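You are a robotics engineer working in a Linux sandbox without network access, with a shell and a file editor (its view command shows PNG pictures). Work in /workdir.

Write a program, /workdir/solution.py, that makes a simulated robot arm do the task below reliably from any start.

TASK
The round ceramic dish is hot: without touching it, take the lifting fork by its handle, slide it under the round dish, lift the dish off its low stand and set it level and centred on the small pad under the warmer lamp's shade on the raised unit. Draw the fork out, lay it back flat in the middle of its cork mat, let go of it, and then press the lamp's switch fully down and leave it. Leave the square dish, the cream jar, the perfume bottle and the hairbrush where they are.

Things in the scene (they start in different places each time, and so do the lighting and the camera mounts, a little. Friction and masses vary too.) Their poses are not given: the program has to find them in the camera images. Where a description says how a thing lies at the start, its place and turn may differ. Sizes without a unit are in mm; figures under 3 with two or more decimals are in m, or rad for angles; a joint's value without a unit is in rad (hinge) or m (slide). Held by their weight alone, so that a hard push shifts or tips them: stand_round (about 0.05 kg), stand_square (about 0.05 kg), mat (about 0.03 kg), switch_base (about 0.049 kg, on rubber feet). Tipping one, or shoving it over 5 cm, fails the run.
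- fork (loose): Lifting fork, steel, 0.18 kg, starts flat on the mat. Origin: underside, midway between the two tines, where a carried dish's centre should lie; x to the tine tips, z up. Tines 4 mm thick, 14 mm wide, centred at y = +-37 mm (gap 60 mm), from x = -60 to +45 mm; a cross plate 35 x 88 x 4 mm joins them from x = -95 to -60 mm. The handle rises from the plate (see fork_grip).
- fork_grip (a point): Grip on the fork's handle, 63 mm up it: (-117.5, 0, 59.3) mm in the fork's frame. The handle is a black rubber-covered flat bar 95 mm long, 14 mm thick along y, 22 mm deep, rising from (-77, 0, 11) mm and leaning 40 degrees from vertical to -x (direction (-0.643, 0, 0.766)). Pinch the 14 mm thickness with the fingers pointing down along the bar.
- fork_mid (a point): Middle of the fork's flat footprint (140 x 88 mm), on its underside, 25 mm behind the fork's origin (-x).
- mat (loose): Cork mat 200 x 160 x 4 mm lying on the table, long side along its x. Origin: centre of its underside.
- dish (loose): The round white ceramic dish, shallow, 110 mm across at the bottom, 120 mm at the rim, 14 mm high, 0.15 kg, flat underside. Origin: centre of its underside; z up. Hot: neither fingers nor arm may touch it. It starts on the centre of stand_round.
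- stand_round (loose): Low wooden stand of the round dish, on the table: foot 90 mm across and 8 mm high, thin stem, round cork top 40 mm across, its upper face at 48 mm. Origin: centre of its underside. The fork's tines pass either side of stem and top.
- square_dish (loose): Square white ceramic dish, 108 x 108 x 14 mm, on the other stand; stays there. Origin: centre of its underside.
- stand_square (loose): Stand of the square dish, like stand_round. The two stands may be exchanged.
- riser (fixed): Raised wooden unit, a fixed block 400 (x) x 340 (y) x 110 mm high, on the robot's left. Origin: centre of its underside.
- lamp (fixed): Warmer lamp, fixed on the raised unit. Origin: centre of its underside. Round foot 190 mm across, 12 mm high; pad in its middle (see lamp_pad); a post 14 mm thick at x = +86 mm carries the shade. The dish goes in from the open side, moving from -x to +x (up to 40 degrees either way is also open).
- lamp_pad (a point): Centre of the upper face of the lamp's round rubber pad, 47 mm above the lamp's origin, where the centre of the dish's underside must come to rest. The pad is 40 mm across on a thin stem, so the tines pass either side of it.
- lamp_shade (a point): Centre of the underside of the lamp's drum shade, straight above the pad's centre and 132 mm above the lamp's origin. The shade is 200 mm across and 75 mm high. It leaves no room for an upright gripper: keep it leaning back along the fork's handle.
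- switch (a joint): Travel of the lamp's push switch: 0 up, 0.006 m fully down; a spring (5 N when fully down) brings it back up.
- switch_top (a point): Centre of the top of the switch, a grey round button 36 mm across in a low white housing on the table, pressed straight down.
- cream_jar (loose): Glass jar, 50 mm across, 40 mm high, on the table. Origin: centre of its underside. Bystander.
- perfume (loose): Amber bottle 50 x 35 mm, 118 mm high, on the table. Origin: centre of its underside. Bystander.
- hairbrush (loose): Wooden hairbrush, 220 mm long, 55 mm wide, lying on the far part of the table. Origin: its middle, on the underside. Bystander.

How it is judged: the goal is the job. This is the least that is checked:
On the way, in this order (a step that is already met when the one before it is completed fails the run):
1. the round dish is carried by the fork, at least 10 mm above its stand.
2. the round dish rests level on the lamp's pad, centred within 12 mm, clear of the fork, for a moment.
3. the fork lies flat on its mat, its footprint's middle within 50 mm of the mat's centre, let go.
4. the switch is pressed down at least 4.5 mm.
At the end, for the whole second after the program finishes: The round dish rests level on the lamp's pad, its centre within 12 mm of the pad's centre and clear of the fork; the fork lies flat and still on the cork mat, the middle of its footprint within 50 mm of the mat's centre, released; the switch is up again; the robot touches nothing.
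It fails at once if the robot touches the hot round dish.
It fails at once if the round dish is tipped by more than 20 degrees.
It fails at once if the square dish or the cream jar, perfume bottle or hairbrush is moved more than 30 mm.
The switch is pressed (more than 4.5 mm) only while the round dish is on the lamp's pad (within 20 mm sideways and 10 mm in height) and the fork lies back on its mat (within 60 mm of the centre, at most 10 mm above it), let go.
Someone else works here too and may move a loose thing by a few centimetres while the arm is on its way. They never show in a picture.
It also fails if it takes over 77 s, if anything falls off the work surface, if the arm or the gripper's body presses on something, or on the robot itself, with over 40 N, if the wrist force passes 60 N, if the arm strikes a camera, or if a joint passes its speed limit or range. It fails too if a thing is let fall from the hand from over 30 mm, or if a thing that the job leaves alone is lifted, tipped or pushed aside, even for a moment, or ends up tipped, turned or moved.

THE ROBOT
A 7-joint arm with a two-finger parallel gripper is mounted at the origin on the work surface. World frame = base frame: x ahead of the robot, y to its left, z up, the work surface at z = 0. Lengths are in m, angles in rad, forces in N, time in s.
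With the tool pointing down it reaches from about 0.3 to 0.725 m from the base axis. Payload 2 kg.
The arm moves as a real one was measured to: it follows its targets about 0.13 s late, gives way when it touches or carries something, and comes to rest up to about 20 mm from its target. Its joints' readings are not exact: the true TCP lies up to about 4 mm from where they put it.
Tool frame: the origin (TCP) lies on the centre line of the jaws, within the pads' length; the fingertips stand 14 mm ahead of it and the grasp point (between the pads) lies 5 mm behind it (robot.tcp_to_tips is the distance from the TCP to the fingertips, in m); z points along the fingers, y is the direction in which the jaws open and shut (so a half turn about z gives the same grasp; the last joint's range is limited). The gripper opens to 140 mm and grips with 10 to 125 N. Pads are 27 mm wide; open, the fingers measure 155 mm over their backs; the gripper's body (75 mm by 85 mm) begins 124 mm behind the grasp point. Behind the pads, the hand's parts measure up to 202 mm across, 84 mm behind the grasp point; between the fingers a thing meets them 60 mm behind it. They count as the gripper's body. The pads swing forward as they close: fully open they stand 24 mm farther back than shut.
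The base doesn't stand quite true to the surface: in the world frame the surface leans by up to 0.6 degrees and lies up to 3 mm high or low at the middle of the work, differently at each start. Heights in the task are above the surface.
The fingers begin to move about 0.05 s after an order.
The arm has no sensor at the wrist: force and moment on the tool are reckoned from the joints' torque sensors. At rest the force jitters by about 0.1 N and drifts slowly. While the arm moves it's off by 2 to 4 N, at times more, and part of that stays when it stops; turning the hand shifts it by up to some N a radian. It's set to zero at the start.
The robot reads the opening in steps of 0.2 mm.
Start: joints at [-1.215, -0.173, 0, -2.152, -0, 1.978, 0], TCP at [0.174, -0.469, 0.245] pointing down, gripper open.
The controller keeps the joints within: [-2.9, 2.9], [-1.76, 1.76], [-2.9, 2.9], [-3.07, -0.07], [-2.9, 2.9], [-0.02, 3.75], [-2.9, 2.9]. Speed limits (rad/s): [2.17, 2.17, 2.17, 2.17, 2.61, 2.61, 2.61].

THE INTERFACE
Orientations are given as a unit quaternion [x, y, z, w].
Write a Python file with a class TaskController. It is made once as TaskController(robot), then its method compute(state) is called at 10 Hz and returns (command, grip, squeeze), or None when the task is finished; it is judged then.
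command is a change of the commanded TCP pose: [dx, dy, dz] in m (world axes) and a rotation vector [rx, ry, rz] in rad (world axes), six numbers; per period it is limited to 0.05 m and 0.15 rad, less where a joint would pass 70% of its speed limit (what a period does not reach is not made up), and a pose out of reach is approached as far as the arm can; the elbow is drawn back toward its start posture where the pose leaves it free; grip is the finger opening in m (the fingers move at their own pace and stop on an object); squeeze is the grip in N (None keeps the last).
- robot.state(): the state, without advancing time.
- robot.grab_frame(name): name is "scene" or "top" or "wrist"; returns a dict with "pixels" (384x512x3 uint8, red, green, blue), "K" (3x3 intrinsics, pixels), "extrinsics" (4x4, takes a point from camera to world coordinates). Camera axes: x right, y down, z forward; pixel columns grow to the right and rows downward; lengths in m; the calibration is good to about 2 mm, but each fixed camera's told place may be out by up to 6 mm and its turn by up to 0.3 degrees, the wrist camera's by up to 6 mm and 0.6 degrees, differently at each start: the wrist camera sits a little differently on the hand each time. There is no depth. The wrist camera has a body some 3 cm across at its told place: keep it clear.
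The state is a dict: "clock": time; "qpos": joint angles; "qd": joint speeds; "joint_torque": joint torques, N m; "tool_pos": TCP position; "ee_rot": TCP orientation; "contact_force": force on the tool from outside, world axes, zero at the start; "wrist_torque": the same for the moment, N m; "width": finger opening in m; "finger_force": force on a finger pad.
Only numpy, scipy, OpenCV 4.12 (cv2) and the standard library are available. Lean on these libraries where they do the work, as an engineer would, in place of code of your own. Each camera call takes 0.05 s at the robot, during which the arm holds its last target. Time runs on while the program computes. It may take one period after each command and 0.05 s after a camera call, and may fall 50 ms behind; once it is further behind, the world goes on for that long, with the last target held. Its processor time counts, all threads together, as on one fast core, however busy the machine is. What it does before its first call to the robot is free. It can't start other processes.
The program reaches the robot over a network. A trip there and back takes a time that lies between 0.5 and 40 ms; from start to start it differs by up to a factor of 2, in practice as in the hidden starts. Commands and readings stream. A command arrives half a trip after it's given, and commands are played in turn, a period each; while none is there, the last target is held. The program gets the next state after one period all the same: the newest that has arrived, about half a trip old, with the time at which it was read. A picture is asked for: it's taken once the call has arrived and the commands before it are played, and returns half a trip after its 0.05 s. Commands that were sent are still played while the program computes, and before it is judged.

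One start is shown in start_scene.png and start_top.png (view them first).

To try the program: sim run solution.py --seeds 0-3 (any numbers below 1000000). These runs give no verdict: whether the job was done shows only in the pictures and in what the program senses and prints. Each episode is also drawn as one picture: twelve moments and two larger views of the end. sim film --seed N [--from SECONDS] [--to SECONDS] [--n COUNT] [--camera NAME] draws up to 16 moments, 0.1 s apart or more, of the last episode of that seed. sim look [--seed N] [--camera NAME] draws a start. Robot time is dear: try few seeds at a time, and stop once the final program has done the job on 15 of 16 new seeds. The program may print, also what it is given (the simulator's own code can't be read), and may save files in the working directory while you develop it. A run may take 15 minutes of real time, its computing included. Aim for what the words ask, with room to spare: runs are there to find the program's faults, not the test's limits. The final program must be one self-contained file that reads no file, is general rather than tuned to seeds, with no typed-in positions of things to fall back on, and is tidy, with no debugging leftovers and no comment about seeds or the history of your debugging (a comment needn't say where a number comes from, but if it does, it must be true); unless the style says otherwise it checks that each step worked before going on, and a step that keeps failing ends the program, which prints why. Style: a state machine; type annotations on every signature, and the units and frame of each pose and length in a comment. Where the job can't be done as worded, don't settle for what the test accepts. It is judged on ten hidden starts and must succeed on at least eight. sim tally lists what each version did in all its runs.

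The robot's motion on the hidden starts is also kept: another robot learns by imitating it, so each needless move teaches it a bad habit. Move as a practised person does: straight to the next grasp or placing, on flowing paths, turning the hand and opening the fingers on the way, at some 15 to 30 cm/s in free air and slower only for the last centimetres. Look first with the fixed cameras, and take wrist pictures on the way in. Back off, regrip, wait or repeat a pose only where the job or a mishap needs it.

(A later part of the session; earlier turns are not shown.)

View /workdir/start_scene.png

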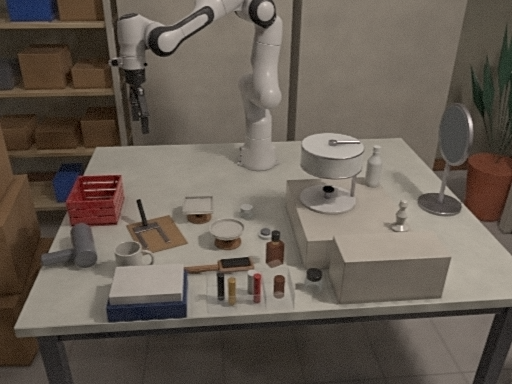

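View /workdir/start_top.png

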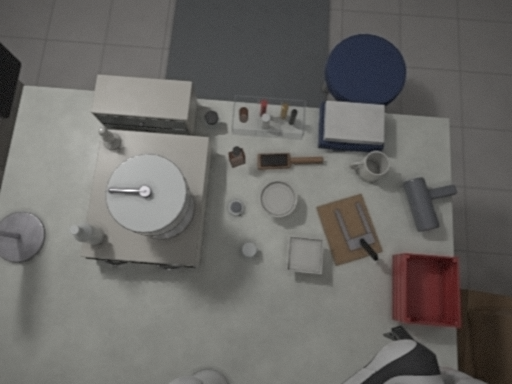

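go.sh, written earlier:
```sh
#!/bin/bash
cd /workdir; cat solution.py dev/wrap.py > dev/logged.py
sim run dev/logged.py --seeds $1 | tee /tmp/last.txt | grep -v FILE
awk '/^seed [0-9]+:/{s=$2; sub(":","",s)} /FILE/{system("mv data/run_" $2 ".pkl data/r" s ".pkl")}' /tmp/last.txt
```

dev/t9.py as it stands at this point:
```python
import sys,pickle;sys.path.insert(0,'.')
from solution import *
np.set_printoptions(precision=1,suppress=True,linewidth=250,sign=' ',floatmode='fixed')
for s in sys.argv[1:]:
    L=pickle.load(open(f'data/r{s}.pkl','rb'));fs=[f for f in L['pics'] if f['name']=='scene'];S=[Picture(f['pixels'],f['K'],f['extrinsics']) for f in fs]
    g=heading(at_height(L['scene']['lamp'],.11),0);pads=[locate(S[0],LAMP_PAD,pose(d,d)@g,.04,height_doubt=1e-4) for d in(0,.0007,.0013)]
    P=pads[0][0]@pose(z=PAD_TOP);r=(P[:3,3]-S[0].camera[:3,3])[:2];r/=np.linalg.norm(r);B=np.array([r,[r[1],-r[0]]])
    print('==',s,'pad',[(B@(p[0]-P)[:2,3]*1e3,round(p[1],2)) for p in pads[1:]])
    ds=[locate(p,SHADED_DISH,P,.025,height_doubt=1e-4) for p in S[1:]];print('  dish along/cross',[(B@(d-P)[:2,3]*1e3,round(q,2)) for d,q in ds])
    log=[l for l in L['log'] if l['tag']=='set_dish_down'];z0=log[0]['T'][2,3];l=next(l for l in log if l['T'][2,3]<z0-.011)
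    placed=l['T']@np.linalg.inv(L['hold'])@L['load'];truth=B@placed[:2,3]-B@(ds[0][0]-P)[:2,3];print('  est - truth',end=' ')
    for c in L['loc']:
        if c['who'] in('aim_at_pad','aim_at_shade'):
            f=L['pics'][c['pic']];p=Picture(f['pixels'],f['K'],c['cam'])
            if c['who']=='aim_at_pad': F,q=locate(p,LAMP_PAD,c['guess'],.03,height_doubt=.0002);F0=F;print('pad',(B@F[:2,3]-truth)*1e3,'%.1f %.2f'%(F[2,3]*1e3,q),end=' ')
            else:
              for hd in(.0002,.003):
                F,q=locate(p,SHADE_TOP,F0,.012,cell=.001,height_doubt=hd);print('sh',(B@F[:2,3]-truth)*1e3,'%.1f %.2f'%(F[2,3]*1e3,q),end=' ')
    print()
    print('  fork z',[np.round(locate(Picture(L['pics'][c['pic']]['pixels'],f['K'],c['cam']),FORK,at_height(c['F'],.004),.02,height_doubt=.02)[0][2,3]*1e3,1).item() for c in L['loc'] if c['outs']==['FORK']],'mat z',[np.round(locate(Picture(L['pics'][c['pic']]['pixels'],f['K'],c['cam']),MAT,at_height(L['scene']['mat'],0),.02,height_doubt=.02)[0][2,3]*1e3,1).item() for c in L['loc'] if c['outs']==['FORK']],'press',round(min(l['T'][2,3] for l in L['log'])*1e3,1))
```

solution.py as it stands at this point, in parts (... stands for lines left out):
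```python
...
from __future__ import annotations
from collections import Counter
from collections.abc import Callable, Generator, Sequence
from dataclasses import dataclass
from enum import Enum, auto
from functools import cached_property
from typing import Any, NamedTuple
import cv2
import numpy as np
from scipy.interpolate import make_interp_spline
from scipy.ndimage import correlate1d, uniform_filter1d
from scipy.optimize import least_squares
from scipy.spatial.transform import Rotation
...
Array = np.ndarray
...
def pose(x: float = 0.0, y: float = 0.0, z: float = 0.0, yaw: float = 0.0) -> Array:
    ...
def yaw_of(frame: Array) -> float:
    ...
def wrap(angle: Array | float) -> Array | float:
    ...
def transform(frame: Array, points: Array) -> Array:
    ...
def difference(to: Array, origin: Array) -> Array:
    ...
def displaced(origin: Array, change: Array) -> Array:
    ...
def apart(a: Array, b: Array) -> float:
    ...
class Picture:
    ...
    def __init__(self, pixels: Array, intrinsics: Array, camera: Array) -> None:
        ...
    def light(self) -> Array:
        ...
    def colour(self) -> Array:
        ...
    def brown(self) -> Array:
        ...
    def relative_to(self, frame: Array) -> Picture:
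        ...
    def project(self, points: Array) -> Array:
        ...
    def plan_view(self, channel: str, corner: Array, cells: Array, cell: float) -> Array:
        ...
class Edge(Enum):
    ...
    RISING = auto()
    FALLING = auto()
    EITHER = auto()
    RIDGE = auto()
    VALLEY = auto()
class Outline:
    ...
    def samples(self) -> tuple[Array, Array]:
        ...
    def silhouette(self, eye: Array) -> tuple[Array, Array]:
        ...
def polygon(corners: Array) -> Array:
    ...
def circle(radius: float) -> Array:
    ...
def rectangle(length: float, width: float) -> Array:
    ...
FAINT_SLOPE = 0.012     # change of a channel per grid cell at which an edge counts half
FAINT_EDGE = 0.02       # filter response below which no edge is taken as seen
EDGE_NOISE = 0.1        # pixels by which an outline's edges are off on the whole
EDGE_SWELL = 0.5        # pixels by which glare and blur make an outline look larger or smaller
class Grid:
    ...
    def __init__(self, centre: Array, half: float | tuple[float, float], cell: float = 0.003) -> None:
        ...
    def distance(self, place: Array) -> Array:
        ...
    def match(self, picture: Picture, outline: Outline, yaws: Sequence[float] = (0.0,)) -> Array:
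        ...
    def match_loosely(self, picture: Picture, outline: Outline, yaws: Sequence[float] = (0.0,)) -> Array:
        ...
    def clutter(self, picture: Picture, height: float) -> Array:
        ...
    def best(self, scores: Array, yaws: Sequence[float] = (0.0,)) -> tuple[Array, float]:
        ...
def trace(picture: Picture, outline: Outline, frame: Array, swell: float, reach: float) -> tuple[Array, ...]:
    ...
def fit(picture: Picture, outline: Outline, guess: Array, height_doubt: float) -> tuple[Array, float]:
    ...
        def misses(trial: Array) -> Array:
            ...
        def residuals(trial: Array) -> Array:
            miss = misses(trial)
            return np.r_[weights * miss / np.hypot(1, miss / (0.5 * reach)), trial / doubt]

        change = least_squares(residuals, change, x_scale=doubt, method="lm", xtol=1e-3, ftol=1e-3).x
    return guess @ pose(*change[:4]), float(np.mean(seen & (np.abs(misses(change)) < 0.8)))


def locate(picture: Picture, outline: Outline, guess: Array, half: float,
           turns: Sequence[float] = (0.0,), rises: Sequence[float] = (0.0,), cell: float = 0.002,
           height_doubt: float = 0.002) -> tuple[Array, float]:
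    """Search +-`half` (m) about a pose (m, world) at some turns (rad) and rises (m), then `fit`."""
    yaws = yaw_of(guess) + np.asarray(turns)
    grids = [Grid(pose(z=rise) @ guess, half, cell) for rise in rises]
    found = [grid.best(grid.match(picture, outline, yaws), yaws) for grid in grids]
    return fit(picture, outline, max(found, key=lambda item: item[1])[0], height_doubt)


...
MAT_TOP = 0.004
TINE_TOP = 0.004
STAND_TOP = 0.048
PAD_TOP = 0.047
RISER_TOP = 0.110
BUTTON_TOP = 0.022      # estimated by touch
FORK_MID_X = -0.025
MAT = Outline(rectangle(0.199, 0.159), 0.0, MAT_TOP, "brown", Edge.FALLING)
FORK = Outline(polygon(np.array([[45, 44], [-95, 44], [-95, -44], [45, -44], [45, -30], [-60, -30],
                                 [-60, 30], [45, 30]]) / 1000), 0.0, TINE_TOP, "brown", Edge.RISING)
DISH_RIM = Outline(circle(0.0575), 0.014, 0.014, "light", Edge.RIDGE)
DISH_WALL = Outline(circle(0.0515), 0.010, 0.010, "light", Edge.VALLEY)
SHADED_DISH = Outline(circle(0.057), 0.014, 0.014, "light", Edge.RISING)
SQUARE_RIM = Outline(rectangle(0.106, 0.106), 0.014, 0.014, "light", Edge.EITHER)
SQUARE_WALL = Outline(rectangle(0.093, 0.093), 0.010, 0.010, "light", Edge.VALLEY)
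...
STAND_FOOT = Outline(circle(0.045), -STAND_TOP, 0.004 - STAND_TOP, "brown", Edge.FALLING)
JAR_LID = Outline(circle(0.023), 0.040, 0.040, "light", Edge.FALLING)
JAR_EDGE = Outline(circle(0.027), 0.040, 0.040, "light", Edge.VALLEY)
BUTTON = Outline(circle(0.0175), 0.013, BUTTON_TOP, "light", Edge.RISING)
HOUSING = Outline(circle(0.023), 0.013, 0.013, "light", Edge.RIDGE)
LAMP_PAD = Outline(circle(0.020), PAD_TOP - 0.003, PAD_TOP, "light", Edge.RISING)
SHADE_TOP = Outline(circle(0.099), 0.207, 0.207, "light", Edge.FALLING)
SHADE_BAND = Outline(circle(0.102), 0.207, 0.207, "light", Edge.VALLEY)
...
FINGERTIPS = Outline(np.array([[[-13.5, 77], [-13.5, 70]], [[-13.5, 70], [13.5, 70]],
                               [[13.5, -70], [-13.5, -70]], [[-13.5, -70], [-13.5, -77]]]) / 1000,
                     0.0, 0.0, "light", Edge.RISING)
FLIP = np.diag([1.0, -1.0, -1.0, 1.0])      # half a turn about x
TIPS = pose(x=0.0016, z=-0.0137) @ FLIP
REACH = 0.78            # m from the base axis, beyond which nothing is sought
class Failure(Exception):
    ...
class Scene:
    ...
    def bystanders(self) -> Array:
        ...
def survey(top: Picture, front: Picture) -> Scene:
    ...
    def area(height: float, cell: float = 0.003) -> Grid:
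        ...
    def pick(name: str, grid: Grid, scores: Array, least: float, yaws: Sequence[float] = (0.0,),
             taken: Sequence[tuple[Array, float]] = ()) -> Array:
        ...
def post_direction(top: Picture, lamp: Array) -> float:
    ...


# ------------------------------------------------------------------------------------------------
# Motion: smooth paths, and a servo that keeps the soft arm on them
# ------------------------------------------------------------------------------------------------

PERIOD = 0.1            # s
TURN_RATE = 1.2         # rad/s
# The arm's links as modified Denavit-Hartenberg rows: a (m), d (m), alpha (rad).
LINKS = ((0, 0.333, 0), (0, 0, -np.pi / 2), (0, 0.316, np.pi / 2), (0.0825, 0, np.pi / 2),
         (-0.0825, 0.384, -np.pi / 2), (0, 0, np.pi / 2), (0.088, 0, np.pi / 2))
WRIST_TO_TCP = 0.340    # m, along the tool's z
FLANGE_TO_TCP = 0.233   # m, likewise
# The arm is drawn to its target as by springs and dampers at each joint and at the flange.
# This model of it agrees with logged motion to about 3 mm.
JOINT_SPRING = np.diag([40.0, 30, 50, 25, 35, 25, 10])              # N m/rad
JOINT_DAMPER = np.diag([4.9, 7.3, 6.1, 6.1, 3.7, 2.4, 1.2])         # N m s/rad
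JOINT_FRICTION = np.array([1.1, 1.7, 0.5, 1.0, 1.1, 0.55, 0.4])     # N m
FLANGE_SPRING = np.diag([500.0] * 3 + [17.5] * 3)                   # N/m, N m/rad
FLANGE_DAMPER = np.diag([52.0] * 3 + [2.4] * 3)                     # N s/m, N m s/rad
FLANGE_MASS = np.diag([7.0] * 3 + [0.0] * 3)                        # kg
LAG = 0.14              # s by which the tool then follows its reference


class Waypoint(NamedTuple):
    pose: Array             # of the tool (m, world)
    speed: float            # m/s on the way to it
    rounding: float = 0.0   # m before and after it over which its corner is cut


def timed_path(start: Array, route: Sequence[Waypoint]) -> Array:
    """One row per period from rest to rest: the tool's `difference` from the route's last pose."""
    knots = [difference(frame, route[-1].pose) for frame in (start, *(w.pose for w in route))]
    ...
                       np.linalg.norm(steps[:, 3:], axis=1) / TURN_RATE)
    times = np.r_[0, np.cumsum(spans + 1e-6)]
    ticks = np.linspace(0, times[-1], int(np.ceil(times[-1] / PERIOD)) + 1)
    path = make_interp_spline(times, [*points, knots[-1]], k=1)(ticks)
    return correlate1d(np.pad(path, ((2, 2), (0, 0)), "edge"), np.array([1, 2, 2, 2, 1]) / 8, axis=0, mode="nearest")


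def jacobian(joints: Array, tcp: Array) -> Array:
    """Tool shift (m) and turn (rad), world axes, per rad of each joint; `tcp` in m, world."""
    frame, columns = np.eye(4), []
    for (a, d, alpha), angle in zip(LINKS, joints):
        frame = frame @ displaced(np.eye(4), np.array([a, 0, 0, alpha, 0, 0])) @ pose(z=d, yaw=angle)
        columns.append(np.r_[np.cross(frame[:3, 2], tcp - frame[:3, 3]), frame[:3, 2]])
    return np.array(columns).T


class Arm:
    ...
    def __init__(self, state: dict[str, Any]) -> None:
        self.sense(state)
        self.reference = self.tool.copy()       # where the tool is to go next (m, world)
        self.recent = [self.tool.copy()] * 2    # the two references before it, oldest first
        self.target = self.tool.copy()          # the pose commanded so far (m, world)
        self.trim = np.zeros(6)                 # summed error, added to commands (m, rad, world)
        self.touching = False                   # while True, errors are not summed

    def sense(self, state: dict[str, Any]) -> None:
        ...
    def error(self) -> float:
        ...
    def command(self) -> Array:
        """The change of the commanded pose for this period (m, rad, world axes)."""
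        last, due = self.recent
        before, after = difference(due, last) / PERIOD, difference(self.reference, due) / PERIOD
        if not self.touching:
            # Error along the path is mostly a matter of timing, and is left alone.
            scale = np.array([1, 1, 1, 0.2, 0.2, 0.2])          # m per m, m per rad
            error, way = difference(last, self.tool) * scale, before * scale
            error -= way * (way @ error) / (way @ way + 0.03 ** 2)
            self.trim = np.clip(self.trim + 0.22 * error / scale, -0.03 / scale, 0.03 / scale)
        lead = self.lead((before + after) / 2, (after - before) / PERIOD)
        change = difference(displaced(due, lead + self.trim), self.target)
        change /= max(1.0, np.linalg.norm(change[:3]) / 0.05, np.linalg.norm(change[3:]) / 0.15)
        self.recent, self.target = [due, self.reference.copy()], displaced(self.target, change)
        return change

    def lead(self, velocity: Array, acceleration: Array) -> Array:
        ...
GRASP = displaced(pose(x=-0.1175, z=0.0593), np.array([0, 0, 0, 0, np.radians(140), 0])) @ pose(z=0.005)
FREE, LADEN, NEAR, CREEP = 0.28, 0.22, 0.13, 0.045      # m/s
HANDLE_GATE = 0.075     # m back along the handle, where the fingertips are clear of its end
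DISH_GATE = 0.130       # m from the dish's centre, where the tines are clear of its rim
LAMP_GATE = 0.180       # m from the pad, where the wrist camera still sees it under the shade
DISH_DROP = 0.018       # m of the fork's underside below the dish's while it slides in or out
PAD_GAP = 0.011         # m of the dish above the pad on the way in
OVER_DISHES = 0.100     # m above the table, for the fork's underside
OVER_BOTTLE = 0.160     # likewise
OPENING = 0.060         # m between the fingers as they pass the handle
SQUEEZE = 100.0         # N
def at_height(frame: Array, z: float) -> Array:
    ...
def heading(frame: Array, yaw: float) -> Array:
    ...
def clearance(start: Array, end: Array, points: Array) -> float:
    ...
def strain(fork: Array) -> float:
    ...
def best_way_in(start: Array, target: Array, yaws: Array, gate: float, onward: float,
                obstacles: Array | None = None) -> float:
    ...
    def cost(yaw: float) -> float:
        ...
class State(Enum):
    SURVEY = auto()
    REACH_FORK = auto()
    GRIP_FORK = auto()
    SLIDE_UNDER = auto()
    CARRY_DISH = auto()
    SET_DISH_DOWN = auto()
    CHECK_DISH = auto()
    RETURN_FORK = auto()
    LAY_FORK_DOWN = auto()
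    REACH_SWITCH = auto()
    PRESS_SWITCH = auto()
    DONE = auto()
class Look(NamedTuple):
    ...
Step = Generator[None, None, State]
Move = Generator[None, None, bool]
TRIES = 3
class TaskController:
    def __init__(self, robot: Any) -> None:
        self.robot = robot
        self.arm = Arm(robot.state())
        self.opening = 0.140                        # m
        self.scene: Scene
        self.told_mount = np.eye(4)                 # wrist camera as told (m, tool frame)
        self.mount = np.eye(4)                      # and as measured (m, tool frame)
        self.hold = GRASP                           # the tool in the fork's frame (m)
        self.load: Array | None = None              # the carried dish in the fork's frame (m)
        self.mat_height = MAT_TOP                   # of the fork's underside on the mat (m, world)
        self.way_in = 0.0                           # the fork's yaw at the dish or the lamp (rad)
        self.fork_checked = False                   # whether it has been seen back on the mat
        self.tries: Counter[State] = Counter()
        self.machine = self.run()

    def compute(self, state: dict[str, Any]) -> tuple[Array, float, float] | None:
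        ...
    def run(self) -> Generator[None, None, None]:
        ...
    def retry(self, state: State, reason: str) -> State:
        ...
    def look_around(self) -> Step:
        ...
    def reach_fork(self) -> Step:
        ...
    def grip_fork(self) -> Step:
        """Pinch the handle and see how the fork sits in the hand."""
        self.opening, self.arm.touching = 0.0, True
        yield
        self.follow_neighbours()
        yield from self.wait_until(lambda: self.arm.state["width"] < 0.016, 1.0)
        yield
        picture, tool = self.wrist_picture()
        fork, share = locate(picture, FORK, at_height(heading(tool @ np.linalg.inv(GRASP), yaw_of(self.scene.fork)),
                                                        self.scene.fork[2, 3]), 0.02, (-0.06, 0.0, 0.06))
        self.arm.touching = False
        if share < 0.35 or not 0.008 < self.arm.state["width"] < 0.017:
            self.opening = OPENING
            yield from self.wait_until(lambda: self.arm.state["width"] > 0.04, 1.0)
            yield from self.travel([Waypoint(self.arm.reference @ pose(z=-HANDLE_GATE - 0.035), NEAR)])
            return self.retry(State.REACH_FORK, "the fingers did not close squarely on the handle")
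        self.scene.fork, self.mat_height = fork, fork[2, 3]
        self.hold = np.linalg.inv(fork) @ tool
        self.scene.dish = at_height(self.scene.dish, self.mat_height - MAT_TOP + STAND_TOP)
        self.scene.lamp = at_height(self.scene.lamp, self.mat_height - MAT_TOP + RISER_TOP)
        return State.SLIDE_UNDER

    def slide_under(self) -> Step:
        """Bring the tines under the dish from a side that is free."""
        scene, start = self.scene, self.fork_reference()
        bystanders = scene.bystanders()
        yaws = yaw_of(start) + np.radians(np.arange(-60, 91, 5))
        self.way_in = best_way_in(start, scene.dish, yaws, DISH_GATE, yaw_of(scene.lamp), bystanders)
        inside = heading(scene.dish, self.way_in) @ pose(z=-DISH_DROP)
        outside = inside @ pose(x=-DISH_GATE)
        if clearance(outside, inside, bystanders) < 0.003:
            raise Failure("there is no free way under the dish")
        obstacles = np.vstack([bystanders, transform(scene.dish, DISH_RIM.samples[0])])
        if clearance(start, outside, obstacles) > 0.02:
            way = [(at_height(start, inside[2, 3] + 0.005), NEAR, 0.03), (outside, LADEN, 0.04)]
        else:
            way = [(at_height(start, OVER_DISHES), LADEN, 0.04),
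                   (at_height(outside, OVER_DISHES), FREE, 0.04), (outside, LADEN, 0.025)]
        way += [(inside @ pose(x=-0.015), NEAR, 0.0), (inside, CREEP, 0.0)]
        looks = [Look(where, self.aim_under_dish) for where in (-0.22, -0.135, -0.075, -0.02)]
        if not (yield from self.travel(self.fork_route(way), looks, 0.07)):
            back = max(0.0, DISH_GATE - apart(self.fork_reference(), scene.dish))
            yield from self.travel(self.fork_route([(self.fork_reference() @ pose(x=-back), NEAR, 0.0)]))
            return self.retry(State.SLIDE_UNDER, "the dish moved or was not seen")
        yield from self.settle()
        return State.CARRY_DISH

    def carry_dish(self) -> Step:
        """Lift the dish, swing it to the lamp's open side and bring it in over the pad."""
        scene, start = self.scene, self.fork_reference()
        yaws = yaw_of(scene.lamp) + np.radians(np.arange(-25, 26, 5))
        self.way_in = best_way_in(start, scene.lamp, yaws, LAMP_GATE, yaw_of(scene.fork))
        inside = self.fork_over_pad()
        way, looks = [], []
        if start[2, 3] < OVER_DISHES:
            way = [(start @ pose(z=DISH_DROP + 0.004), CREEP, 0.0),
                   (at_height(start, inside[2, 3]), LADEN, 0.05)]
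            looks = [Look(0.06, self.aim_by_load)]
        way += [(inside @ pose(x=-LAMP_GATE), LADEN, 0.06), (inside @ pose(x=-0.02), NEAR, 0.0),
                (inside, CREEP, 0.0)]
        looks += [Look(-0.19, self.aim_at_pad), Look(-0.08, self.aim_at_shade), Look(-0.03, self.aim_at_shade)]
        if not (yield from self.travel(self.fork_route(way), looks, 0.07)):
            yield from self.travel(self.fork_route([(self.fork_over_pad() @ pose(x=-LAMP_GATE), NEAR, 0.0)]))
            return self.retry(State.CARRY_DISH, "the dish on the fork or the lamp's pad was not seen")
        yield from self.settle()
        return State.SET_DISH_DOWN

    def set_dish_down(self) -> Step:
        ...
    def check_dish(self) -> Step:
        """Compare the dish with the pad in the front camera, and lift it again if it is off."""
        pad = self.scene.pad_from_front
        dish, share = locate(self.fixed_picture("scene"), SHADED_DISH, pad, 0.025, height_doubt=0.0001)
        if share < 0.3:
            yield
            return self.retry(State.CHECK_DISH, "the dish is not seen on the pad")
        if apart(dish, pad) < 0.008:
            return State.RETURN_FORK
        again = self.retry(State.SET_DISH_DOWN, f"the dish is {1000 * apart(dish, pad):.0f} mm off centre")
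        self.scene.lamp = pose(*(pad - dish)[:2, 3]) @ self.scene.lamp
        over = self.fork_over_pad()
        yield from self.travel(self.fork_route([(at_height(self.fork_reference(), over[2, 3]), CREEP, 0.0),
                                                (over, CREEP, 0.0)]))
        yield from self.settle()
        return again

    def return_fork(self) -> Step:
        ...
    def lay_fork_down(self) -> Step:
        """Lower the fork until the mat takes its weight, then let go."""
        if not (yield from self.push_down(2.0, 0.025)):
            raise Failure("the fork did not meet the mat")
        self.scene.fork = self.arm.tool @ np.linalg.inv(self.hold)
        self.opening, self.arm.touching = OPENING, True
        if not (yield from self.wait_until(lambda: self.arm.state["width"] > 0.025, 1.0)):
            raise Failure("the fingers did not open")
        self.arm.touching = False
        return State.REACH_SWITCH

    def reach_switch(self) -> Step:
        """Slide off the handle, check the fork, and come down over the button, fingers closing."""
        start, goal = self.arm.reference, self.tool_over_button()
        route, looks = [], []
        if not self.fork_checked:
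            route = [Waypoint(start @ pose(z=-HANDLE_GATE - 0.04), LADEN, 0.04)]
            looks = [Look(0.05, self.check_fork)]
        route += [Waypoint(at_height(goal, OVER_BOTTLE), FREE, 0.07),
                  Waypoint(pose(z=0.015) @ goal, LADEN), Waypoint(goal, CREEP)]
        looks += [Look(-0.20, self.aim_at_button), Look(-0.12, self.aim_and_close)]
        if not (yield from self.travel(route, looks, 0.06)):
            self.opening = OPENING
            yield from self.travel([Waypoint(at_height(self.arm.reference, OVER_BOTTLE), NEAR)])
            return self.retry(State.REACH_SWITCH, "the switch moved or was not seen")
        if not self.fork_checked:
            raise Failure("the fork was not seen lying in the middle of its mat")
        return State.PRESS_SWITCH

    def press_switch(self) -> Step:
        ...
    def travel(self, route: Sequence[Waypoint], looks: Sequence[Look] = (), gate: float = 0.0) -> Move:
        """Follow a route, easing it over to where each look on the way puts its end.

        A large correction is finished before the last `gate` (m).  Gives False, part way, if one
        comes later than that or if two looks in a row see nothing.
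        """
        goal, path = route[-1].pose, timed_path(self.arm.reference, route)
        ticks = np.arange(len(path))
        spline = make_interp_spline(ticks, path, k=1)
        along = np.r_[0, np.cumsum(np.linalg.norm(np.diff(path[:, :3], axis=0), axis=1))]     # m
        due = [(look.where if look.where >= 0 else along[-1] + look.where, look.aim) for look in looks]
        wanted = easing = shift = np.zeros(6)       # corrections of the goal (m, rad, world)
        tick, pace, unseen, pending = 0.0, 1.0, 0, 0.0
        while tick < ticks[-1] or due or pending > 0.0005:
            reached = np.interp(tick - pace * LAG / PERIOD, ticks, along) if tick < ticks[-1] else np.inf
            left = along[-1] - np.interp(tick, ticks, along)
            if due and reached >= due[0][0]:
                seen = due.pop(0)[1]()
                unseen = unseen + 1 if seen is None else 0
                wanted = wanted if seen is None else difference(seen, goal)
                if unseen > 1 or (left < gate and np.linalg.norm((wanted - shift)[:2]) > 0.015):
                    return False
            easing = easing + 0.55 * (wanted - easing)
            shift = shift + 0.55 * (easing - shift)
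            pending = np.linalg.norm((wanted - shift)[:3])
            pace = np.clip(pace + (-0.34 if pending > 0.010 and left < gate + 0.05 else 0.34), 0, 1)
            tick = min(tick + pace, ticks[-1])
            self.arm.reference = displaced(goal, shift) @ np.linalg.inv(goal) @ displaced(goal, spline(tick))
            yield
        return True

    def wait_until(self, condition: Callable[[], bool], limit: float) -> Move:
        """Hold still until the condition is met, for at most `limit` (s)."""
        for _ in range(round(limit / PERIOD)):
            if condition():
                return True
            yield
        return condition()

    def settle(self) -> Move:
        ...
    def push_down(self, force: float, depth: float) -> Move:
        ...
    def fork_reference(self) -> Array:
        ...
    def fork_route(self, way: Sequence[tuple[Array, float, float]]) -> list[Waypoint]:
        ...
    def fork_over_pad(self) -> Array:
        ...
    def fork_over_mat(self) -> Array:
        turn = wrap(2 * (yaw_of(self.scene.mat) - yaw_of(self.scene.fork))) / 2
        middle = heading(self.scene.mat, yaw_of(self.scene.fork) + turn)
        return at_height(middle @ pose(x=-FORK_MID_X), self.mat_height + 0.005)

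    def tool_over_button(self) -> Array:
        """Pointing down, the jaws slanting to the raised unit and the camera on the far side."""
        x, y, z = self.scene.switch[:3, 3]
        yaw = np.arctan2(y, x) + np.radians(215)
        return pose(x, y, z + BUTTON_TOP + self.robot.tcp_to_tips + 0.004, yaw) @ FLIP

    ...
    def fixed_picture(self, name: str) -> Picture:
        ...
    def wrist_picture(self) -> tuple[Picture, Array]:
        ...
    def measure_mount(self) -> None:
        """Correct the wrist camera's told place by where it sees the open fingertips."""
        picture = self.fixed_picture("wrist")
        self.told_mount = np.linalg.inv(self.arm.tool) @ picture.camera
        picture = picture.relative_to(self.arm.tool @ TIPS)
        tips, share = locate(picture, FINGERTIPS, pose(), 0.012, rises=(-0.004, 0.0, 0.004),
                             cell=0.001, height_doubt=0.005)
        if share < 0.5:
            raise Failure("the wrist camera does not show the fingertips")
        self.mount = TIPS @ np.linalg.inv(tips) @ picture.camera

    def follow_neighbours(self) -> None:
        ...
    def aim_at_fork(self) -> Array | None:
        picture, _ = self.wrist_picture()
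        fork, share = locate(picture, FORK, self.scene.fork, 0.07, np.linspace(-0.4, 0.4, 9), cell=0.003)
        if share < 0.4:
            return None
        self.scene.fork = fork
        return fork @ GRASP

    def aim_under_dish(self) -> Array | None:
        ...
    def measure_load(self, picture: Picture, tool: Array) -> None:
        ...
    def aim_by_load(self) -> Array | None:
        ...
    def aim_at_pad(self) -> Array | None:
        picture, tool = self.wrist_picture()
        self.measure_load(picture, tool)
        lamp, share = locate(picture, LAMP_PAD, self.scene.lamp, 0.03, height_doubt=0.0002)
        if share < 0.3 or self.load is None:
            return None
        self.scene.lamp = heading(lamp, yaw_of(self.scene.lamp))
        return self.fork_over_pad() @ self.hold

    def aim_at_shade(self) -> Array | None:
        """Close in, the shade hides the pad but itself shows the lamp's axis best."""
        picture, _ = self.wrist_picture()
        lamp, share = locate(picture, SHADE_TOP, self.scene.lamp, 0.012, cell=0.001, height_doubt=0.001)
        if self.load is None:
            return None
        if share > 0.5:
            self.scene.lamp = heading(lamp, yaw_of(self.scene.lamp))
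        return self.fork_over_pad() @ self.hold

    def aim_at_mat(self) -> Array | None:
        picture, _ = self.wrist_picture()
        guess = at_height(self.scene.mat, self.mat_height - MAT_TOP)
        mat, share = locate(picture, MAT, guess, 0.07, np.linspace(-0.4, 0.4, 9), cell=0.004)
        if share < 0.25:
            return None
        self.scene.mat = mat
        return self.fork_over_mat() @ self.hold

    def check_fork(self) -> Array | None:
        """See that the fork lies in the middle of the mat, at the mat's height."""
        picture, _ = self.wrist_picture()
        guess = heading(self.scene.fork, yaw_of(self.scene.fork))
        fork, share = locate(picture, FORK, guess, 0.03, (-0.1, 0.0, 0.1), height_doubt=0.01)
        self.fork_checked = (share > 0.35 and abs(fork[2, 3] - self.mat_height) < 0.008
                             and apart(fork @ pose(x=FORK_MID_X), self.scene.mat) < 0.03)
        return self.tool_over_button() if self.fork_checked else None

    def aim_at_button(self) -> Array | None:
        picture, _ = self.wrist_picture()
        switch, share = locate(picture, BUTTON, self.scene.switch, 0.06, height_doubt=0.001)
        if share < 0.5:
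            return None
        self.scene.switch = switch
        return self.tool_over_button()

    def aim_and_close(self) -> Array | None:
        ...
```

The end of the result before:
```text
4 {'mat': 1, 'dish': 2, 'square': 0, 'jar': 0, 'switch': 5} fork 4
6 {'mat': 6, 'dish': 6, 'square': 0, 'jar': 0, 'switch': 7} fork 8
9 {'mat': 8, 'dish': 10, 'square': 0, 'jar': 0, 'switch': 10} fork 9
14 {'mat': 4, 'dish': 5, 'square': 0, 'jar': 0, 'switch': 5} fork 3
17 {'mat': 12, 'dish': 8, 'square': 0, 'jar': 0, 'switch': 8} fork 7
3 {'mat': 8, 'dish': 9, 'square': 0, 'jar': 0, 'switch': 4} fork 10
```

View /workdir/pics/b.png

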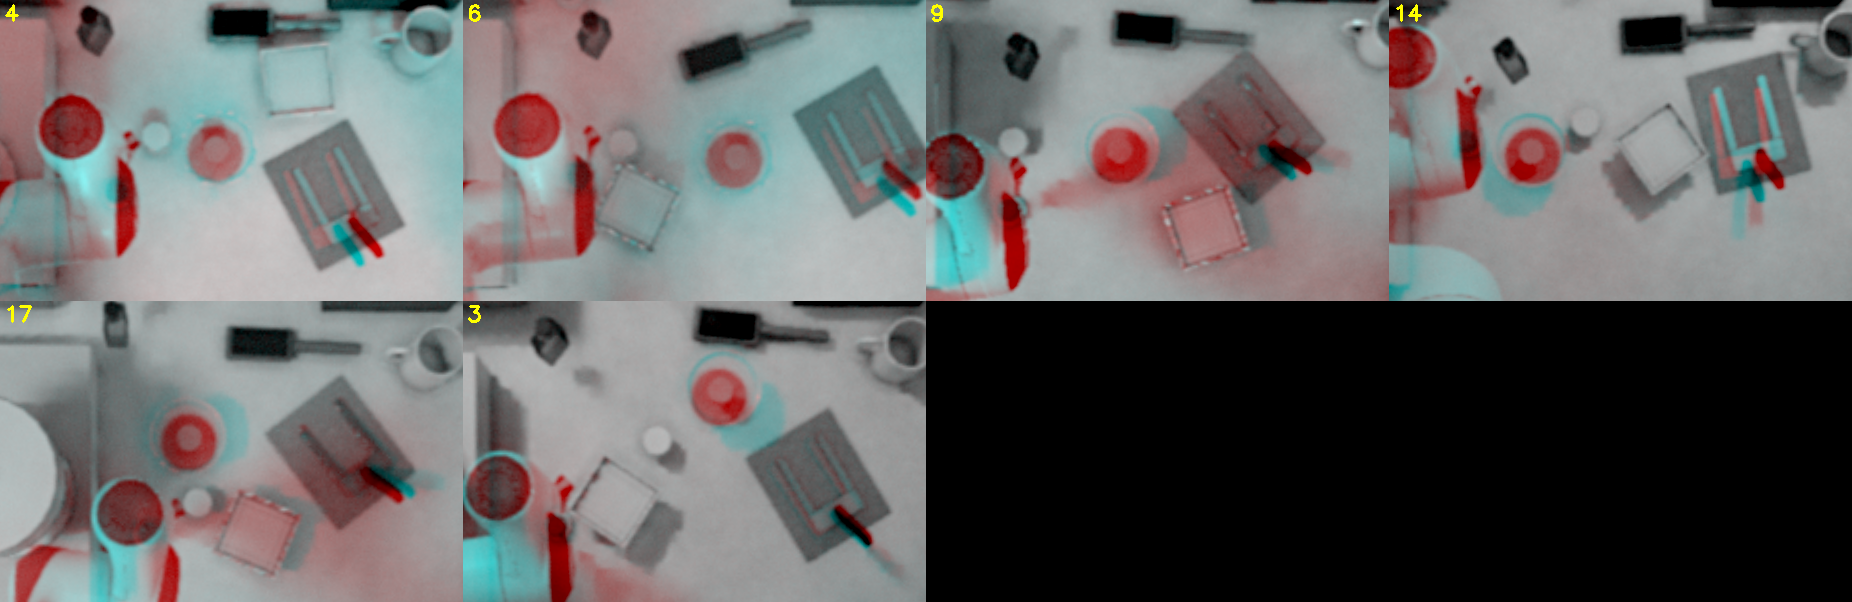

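```bash
cd /workdir; python3 - <<'E'
s=open('solution.py').read()
def rep(a,b):
    global s
    assert s.count(a)==1,(s.count(a),a);s=s.replace(a,b)
def cut(a,b,new):
    global s
    i=s.index(a);j=s.index(b,i);s=s[:i]+new+s[j:]
cut("def locate(","\n\n# ----",'''def locate(picture: Picture, outline: Outline, guess: Array, half: float, turn: float = 0.0,
           cell: float = 0.002, height_doubt: float = 0.002) -> tuple[Array, float]:
    """Search +-`half` (m) and +-`turn` (rad) about a level pose (m, world), then `fit`."""
    passes = [(half, cell, turn, 9), (2 * cell, cell / 2, turn / 4, 7)] if turn else [(half, cell, 0.0, 1)]
    for span, step, swing, count in passes:
        grid, yaws = Grid(guess, span, step), yaw_of(guess) + np.linspace(-swing, swing, count)
        guess, _ = grid.best(grid.match(picture, outline, yaws), yaws)
    return fit(picture, outline, guess, height_doubt)
''')
rep('''        tips, share = locate(picture, FINGERTIPS, pose(), 0.012, rises=(-0.004, 0.0, 0.004),
                             cell=0.001, height_doubt=0.005)
''','''        tips, share = max((locate(picture, FINGERTIPS, pose(z=z), 0.012, cell=0.001, height_doubt=0.005)
                           for z in (-0.004, 0.0, 0.004)), key=lambda result: result[1])
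''')
s=s.replace("np.linspace(-0.4, 0.4, 9), cell","0.4, cell")
rep("(-0.1, 0.0, 0.1), height_doubt=0.01","0.15, height_doubt=0.01")
cut("        fork, share = locate(picture, FORK, at_height(heading(tool","        self.arm.touching = False",'''        fork, share = locate(picture, FORK, self.scene.fork, 0.02, 0.1)
''')
cut("        self.scene.fork, self.mat_height = fork","        return State.SLIDE_UNDER",'''        scene, self.hold = self.scene, np.linalg.inv(fork) @ tool
        self.table = fork[2, 3] - MAT_TOP
        scene.fork, scene.mat = fork, at_height(scene.mat, self.table)
        scene.dish = at_height(scene.dish, self.table + STAND_TOP)
        scene.lamp = at_height(scene.lamp, self.table + RISER_TOP)
        scene.switch = at_height(scene.switch, self.table)
''')
cut("        self.mat_height = MAT_TOP ","        self.way_in","        self.table = 0.0                            # height of the surface at the mat (m, world)\n")
rep("self.mat_height + 0.005","self.table + MAT_TOP + 0.005")
rep("abs(fork[2, 3] - self.mat_height)","abs(fork[2, 3] - self.table - MAT_TOP)")
rep('''        guess = at_height(self.scene.mat, self.mat_height - MAT_TOP)
        mat, share = locate(picture, MAT, guess, 0.07,''','''        mat, share = locate(picture, MAT, self.scene.mat, 0.07,''')
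rep("Look(-0.19, self.aim_at_pad), Look(-0.08, self.aim_at_shade), Look(-0.03, self.aim_at_shade)]","Look(-0.20, self.aim_at_pad), Look(-0.06, self.aim_at_shade)]")
cut("    def aim_at_shade(","    def aim_at_mat",'''    def aim_at_shade(self) -> Array | None:
        """Close in, the shade hides the pad but gives a second measure of the lamp's axis."""
        picture, _ = self.wrist_picture()
        lamp, share = locate(picture, SHADE_TOP, self.scene.lamp, 0.015, cell=0.001, height_doubt=0.003)
        if not self.pad_seen:
            return None
        if share > 0.5:
            self.scene.lamp = pose(*(lamp - self.scene.lamp)[:3, 3] / 2) @ self.scene.lamp
        return self.fork_over_pad() @ self.hold

''')
rep('''        if share < 0.3 or self.load is None:
''','''        self.pad_seen = share > 0.4 and self.load is not None
        if not self.pad_seen:
''')
rep("        self.fork_checked = False ","        self.pad_seen = False                       # whether the wrist camera saw both pad and load\n        self.fork_checked = False ")
rep('''        if share < 0.5:
            return None
        self.scene.switch''','''        if share < 0.35:
            return None
        self.scene.switch''')
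cut("        if apart(dish, pad) < 0.008:","        over = self.fork_over_pad()",'''        # Only across its line of sight does that camera measure well; the wrist camera saw the rest.
        across = np.cross([0, 0, 1], pad[:3, 3] - picture.camera[:3, 3])
        across /= np.linalg.norm(across)
        miss = across @ (dish - pad)[:3, 3]         # m
        if abs(miss) < 0.007:
            return State.RETURN_FORK
        again = self.retry(State.SET_DISH_DOWN, f"the dish is {1000 * abs(miss):.0f} mm off centre")
        self.scene.lamp = pose(*-miss * across) @ self.scene.lamp
''')
rep('''        pad = self.scene.pad_from_front
        dish, share = locate(self.fixed_picture("scene"), SHADED''','''        picture, pad = self.fixed_picture("scene"), self.scene.pad_from_front
        dish, share = locate(picture, SHADED''')
# servo
rep("TURN_RATE = 1.2         # rad/s","PICTURE_HOLD = 0.07     # s for which a camera call holds the commands up\nTURN_RATE = 1.0         # rad/s")
cut("FLANGE_TO_TCP =","\n\nclass Waypoint",'''WRIST_TO_FLANGE = 0.107  # m, likewise
# The arm is drawn to its target as by springs and dampers at each joint and at the flange.
# This model of it agrees with logged motion to about 3 mm.
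JOINT_SPRING = np.diag([40.0, 30, 50, 25, 35, 25, 10])              # N m/rad
JOINT_DAMPER = np.diag([5.5, 8.2, 6.9, 6.9, 4.1, 2.7, 1.4])         # N m s/rad
JOINT_FRICTION = np.array([1.0, 1.6, 1.0, 1.15, 1.1, 0.6, 0.45])    # N m
JOINT_INERTIA = 0.14                                                # kg m^2
FLANGE_SPRING = np.diag([560.0] * 3 + [26.0] * 3)                   # N/m, N m/rad
FLANGE_DAMPER = np.diag([62.0] * 3 + [4.0] * 3)                     # N s/m, N m s/rad
ELBOW_MASS, FOREARM_MASS, FLANGE_MASS = 13.0, 4.5, 2.6              # kg
LAG = 0.14              # s by which the tool then follows its reference
''')
cut("def jacobian(","\n\nclass Arm",'''def joint_frames(joints: Array) -> Array:
    """The pose of each joint (m, world; z is its axis) at these angles (rad)."""
    frames = [np.eye(4)]
    for (a, d, alpha), angle in zip(LINKS, joints):
        link = displaced(np.eye(4), np.array([a, 0, 0, alpha, 0, 0]))
        frames.append(frames[-1] @ link @ pose(z=d, yaw=angle))
    return np.array(frames[1:])


def jacobian(frames: Array, place: Array) -> Array:
    """Shift (m) and turn (rad) in world axes, per rad of each joint, of a pose that these carry."""
    axes = frames[:, :3, 2]
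    columns = np.c_[np.cross(axes, place[:3, 3] - frames[:, :3, 3]), axes].T
    return np.pad(columns, ((0, 0), (0, len(LINKS) - len(frames))))
''')
rep("        self.recent = [self.tool.copy()] * 2 ","        self.span = PERIOD                      # s that it has to get there\n        self.last_span = PERIOD\n        self.errors = [np.zeros(6)] * 2         # the last two tracking errors (m, rad, world)\n        self.recent = [self.tool.copy()] * 2 ")
cut("        before, after = difference(due","\n\n# ------",'''        before = difference(due, last) / self.last_span
        after = difference(self.reference, due) / self.span
        lead = self.lead((before + after) / 2, (after - before) * 2 / (self.span + self.last_span))
        change = difference(displaced(due, lead + self.feedback(last, before)), self.target)
        change /= max(1.0, np.linalg.norm(change[:3]) / 0.05, np.linalg.norm(change[3:]) / 0.15)
        self.recent, self.target = [due, self.reference.copy()], displaced(self.target, change)
        self.last_span, self.span = self.span, PERIOD
        return change

    def feedback(self, expected: Array, velocity: Array) -> Array:
        """PID correction (m, rad, world) toward the pose (m, world) the tool should have reached."""
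        if not self.touching:
            # Error along the path is mostly a matter of timing, and is left alone.
            scale = np.array([1, 1, 1, 0.2, 0.2, 0.2])          # m per m, m per rad
            error, way = difference(expected, self.tool) * scale, velocity * scale
            error = (error - way * (way @ error) / (way @ way + 0.03 ** 2)) / scale
            self.errors = [self.errors[1], error]
            self.trim = np.clip(self.trim + 0.22 * error, -0.03 / scale, 0.03 / scale)
        return self.trim + 0.35 * self.errors[1] + 0.3 * (self.errors[1] - self.errors[0])

    def lead(self, velocity: Array, acceleration: Array) -> Array:
        """How far the target must be ahead for the tool to move so (m, rad and s, world axes)."""
        frames = joint_frames(self.state["qpos"])
        tool, flange = jacobian(frames, self.tool), jacobian(frames, frames[6] @ pose(z=WRIST_TO_FLANGE))
        lumps = ((ELBOW_MASS, jacobian(frames[:3], frames[3])), (FOREARM_MASS, jacobian(frames[:4], frames[4])),
                 (FLANGE_MASS, flange))
        inertia = JOINT_INERTIA * np.eye(7) + sum(mass * rows[:3].T @ rows[:3] for mass, rows in lumps)
        rates, rate_changes = (np.linalg.pinv(tool, rcond=0.02) @ np.c_[velocity, acceleration]).T
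        torque = (JOINT_FRICTION * np.tanh(rates / 0.015) + inertia @ rate_changes
                  + (JOINT_DAMPER + flange.T @ FLANGE_DAMPER @ flange) @ rates)
        return tool @ np.linalg.solve(JOINT_SPRING + flange.T @ FLANGE_SPRING @ flange, torque)
''')
cut("        tick, pace, unseen, pending","        return True\n\n    def wait_until",'''        tick, pace, unseen, pending, aim = 0.0, 1.0, 0, 0.0, None
        while tick < ticks[-1] or due or aim or pending > 0.001:
            left = along[-1] - np.interp(tick, ticks, along)
            if aim:
                seen, aim = aim(), None
                unseen = unseen + 1 if seen is None else 0
                wanted = wanted if seen is None else difference(seen, goal)
                if unseen > 1 or (left < gate and np.linalg.norm((wanted - shift)[:2]) > 0.015):
                    return False
            elif due and np.interp(tick + 1 - LAG / PERIOD, ticks, along) >= due[0][0] or due and left == 0:
                # The path runs on through the hold for the picture, which is taken next period.
                aim = due.pop(0)[1]
                self.arm.span = PERIOD + PICTURE_HOLD
            easing = easing + 0.55 * (wanted - easing)
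            shift = shift + 0.55 * (easing - shift)
            pending = np.linalg.norm((wanted - shift)[:3])
            pace = np.clip(pace + (-0.34 if pending > 0.010 and left < gate + 0.05 else 0.34), 0, 1)
            tick = min(tick + pace * self.arm.span / PERIOD, ticks[-1])
            self.arm.reference = displaced(goal, shift) @ np.linalg.inv(goal) @ displaced(goal, spline(tick))
            yield
''')
rep("elif due and np.interp(tick + 1 - LAG / PERIOD, ticks, along) >= due[0][0] or due and left == 0:","elif due and along[-1] - left >= due[0][0]:")
rep("LAG = 0.14              # s by which the tool then follows its reference\n","")
rep('''Waypoint(pose(z=0.015) @ goal, LADEN), Waypoint(goal, CREEP)]''','''Waypoint(pose(z=0.02) @ goal, 0.17), Waypoint(goal, CREEP)]''')
rep("Look(-0.12, self.aim_and_close)","Look(-0.10, self.aim_and_close)")
rep("tcp_to_tips + 0.004, yaw","tcp_to_tips + 0.005, yaw")
open('solution.py','w').write(s)
s=open('dev/t9.py').read()
s=s[:s.index("    log=[l for")];s=s.replace("print('==',s,'pad',[(B@(p[0]-P)[:2,3]*1e3,round(p[1],2)) for p in pads[1:]])","print(s,end='')");open('dev/t9.py','w').write(s)
E
for s in 14 17; do dev/go.sh $s-$s; done; python3 dev/rep.py l 14 17; python3 dev/t9.py 14 17;  python3 dev/rep.py t 17 | grep ' tr ' | awk '{for(i=1;i<=NF;i++) if($i~/^v[0-9]/) printf "%s ",substr($i,2)}'
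```

```text
seed 14: ran (24.32 s, 0.84 s of it while the program computed)
  peaks (forces smoothed over 0.04 s; joint_speed as a share of its limit): {'wrist_N': 13.22, 'joint_speed': 0.38}
  printed:
    Done: the dish is on the pad, the fork on its mat, and the switch was pressed.
seed 14 drawn, picture: /workdir/pics/film_32_14.png
1 run
seed 17: ran (21.95 s, 0.74 s of it while the program computed)
  peaks (forces smoothed over 0.04 s; joint_speed as a share of its limit): {'wrist_N': 14.32, 'joint_speed': 0.43}
  printed:
    Done: the dish is on the pad, the fork on its mat, and the switch was pressed.
seed 17 drawn, picture: /workdir/pics/film_33_17.png
1 run
== seed 14 mount [-1.5  1.4 -0.6] hold [-0.1  0.1 -0.4] [ 0.1  0.1 -0.0] cpu max 0.07
  off-path max mm @end time: reach_for 4.0@4.2 grip_fork 1.1@4.6 slide_und 4.9@7.8 carry_dis 5.2@11.5 set_dish_ 3.3@12.7 return_fo 4.6@16.6 lay_fork_ 2.3@17.2 reach_swi 8.1@20.9 press_swi 5.9@22.8 end 1.4@22.9
    0 survey         [ 576.4  331.7  110.0] yaw -0.0 q 1.00 moved [ 6.4 -4.3  0.0]
    0 <genexpr>      [ 1.5  1.5 -0.6] yaw 0.1 q 0.97 moved [ 1.5  1.5  3.4]
    0 <genexpr>      [ 1.5  1.5 -0.4] yaw 0.0 q 0.97 moved [ 1.5  1.5 -0.4]
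    0 <genexpr>      [ 1.6  1.5 -0.3] yaw 0.0 q 0.97 moved [ 1.6  1.5 -4.3]
   16 aim_at_fork    [ 614.0 -333.6    3.5] yaw 7.7 q 0.94 moved [-4.0 -0.6 -0.5]
   21 aim_at_fork    [ 614.3 -333.1    3.3] yaw 7.8 q 0.96 moved [ 0.3  0.6 -0.2]
   25 aim_at_fork    [ 614.2 -333.4    3.2] yaw 7.8 q 0.93 moved [-0.1 -0.3 -0.0]
   34 grip_fork      [ 614.9 -333.1    3.5] yaw 7.8 q 0.93 moved [ 0.8  0.3  0.3]
   47 aim_under_dish [551.8  -1.4  47.4] yaw 0.3 q 1.00 moved [-6.2 -1.4 -0.1]
   50 aim_under_dish [552.0  -1.6  47.3] yaw 0.5 q 1.00 moved [ 0.1 -0.2 -0.1]
   54 aim_under_dish [552.2  -1.8  47.2] yaw 0.2 q 1.00 moved [ 0.3 -0.2 -0.1]
   58 aim_under_dish [552.7  -2.0  47.0] yaw -0.0 q 0.94 moved [ 0.4 -0.2 -0.2]
   72 measure_load   [ 0.6  1.1  3.9] yaw -0.3 q 0.96 moved [ 0.6  1.1 -0.1]
   80 measure_load   [ 0.4  1.6  4.0] yaw 0.7 q 0.98 moved [ 0.4  1.6  0.0]
   80 aim_at_pad     [ 567.7  325.6  109.5] yaw 111.0 q 1.00 moved [ -2.3 -10.4  -0.0]
   90 aim_at_shade   [ 570.8  329.6  106.1] yaw 111.8 q 0.98 moved [ 3.1  4.0 -3.4]
  109 check_dish     [ 573.8  333.0  157.0] yaw 0.1 q 0.88 moved [-2.6  1.3 -0.0]
  136 aim_at_mat     [ 606.1 -352.4   -1.4] yaw 15.9 q 0.56 moved [ 0.1 -4.4 -0.9]
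  139 aim_at_mat     [ 605.1 -351.7   -1.3] yaw 15.9 q 0.50 moved [-1.0  0.7  0.1]
  158 check_fork     [ 631.2 -344.4    3.4] yaw 15.9 q 0.95 moved [ 0.8  0.4 -0.2]
  174 aim_at_button  [575.5 103.0  -0.5] yaw 0.0 q 0.85 moved [-0.5 -5.0  0.0]
  178 aim_at_button  [576.8 103.4  -0.5] yaw 0.0 q 0.85 moved [ 1.3  0.5  0.0]
== seed 17 mount [ 4.1  0.3  2.5] hold [ 1.0 -0.3 -1.0] [ 0.1  0.0  0.0] cpu max 0.09
  off-path max mm @end time: reach_for 2.8@3.6 grip_fork 1.9@4.0 slide_und 3.8@6.5 carry_dis 4.8@10.0 set_dish_ 2.7@11.2 return_fo 6.1@14.6 lay_fork_ 4.3@15.4 reach_swi 6.9@18.7 press_swi 5.2@20.4 end 0.3@20.5
    0 survey         [ 495.8  183.9  110.0] yaw -0.0 q 1.00 moved [13.8 -8.1 -0.0]
    0 <genexpr>      [-1.6  2.0 -6.8] yaw -0.5 q 0.62 moved [-1.6  2.0 -2.8]
    0 <genexpr>      [-4.3 -0.2  2.5] yaw -0.4 q 0.97 moved [-4.3 -0.2  2.5]
    0 <genexpr>      [-4.3 -0.2  2.8] yaw -0.4 q 0.97 moved [-4.3 -0.2 -1.2]
   12 aim_at_fork    [ 591.6 -319.9    3.2] yaw 44.2 q 0.86 moved [ 6.6 -4.9 -0.8]
   16 aim_at_fork    [ 591.6 -320.2    2.8] yaw 44.2 q 0.87 moved [-0.0 -0.2 -0.4]
   20 aim_at_fork    [ 591.7 -320.0    2.8] yaw 44.3 q 0.83 moved [ 0.1  0.1 -0.1]
   29 grip_fork      [ 591.7 -320.1    2.4] yaw 44.1 q 0.78 moved [-0.1 -0.1 -0.3]
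   34 aim_under_dish [581.1 -73.1  46.6] yaw 0.3 q 0.98 moved [ 2.1 -4.1  0.2]
   39 aim_under_dish [582.5 -74.1  47.0] yaw 0.0 q 0.97 moved [ 1.4 -1.0  0.3]
   43 aim_under_dish [582.6 -74.9  47.4] yaw 0.3 q 0.91 moved [ 0.2 -0.8  0.4]
   47 aim_under_dish [582.7 -75.5  47.8] yaw 0.2 q 0.86 moved [ 0.1 -0.7  0.4]
   61 measure_load   [-0.8 -1.7  4.0] yaw 0.5 q 0.91 moved [-0.8 -1.7  0.0]
   67 measure_load   [-0.7 -1.9  4.0] yaw -0.5 q 0.86 moved [-0.7 -1.9  0.0]
   67 aim_at_pad     [ 486.8  189.9  108.4] yaw 90.0 q 0.83 moved [ 4.8 -2.1 -0.0]
   76 aim_at_shade   [ 487.3  183.3  108.8] yaw 90.2 q 0.91 moved [ 0.5 -6.6  0.4]
   96 check_dish     [ 494.6  183.7  157.0] yaw -0.0 q 0.95 moved [-1.2 -0.2  0.0]
  118 aim_at_mat     [ 566.9 -325.1   -2.3] yaw 38.1 q 0.52 moved [ 2.9 -7.1 -0.7]
  121 aim_at_mat     [ 566.6 -324.6   -3.0] yaw 38.1 q 0.53 moved [-0.3  0.5 -0.7]
  142 check_fork     [ 592.4 -310.3    1.6] yaw 37.4 q 0.86 moved [ 0.8  0.2 -2.1]
  154 aim_at_button  [430.3 -13.4  -1.5] yaw -0.0 q 0.86 moved [ 1.3 -7.4  0.1]
  158 aim_at_button  [431.1 -13.6  -1.5] yaw -0.0 q 0.75 moved [ 0.8 -0.2  0.0]
14  dish along/cross [(array([ 2.9,  0.3]), 0.83), (array([ 2.4,  0.3]), 0.88)]
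17  dish along/cross [(array([ 1.0, -0.5]), 0.95), (array([ 0.6, -0.8]), 0.99)]
0 0 19 69 132 182 212 217 213 212 211 210 208 174 247 262 230 174 142 147 144 111 83 80 60 34 11 1 0 2 0 4 17 48 94 114 136 172 183 179 139 127 142 139 116 113 119 99 58 30 19 8 1 0 9 29 45 54 61 79 127 175 184 194 213 205 207 205 163 136 150 143 136 132 126 122 122 109 100 97 77 56 37 20 6 4 8 5 12 29 33 23 25 33 32 27 17 2 12 29 47 71 102 123 138 155 167 175 184 199 216 241 257 265 264 262 258 256 251 206 236 260 215 172 161 118 66 34 20 13 11 25 30 6 4 3 10 20 42 64 118 181 219 183 177 241 306 322 306 284 272 272 274 264 274 225 180 185 185 148 149 165 144 97 54 33 22 14 9 21 30 22 13 12 12 1 2 12 49 81 97 111 106 80 48
```

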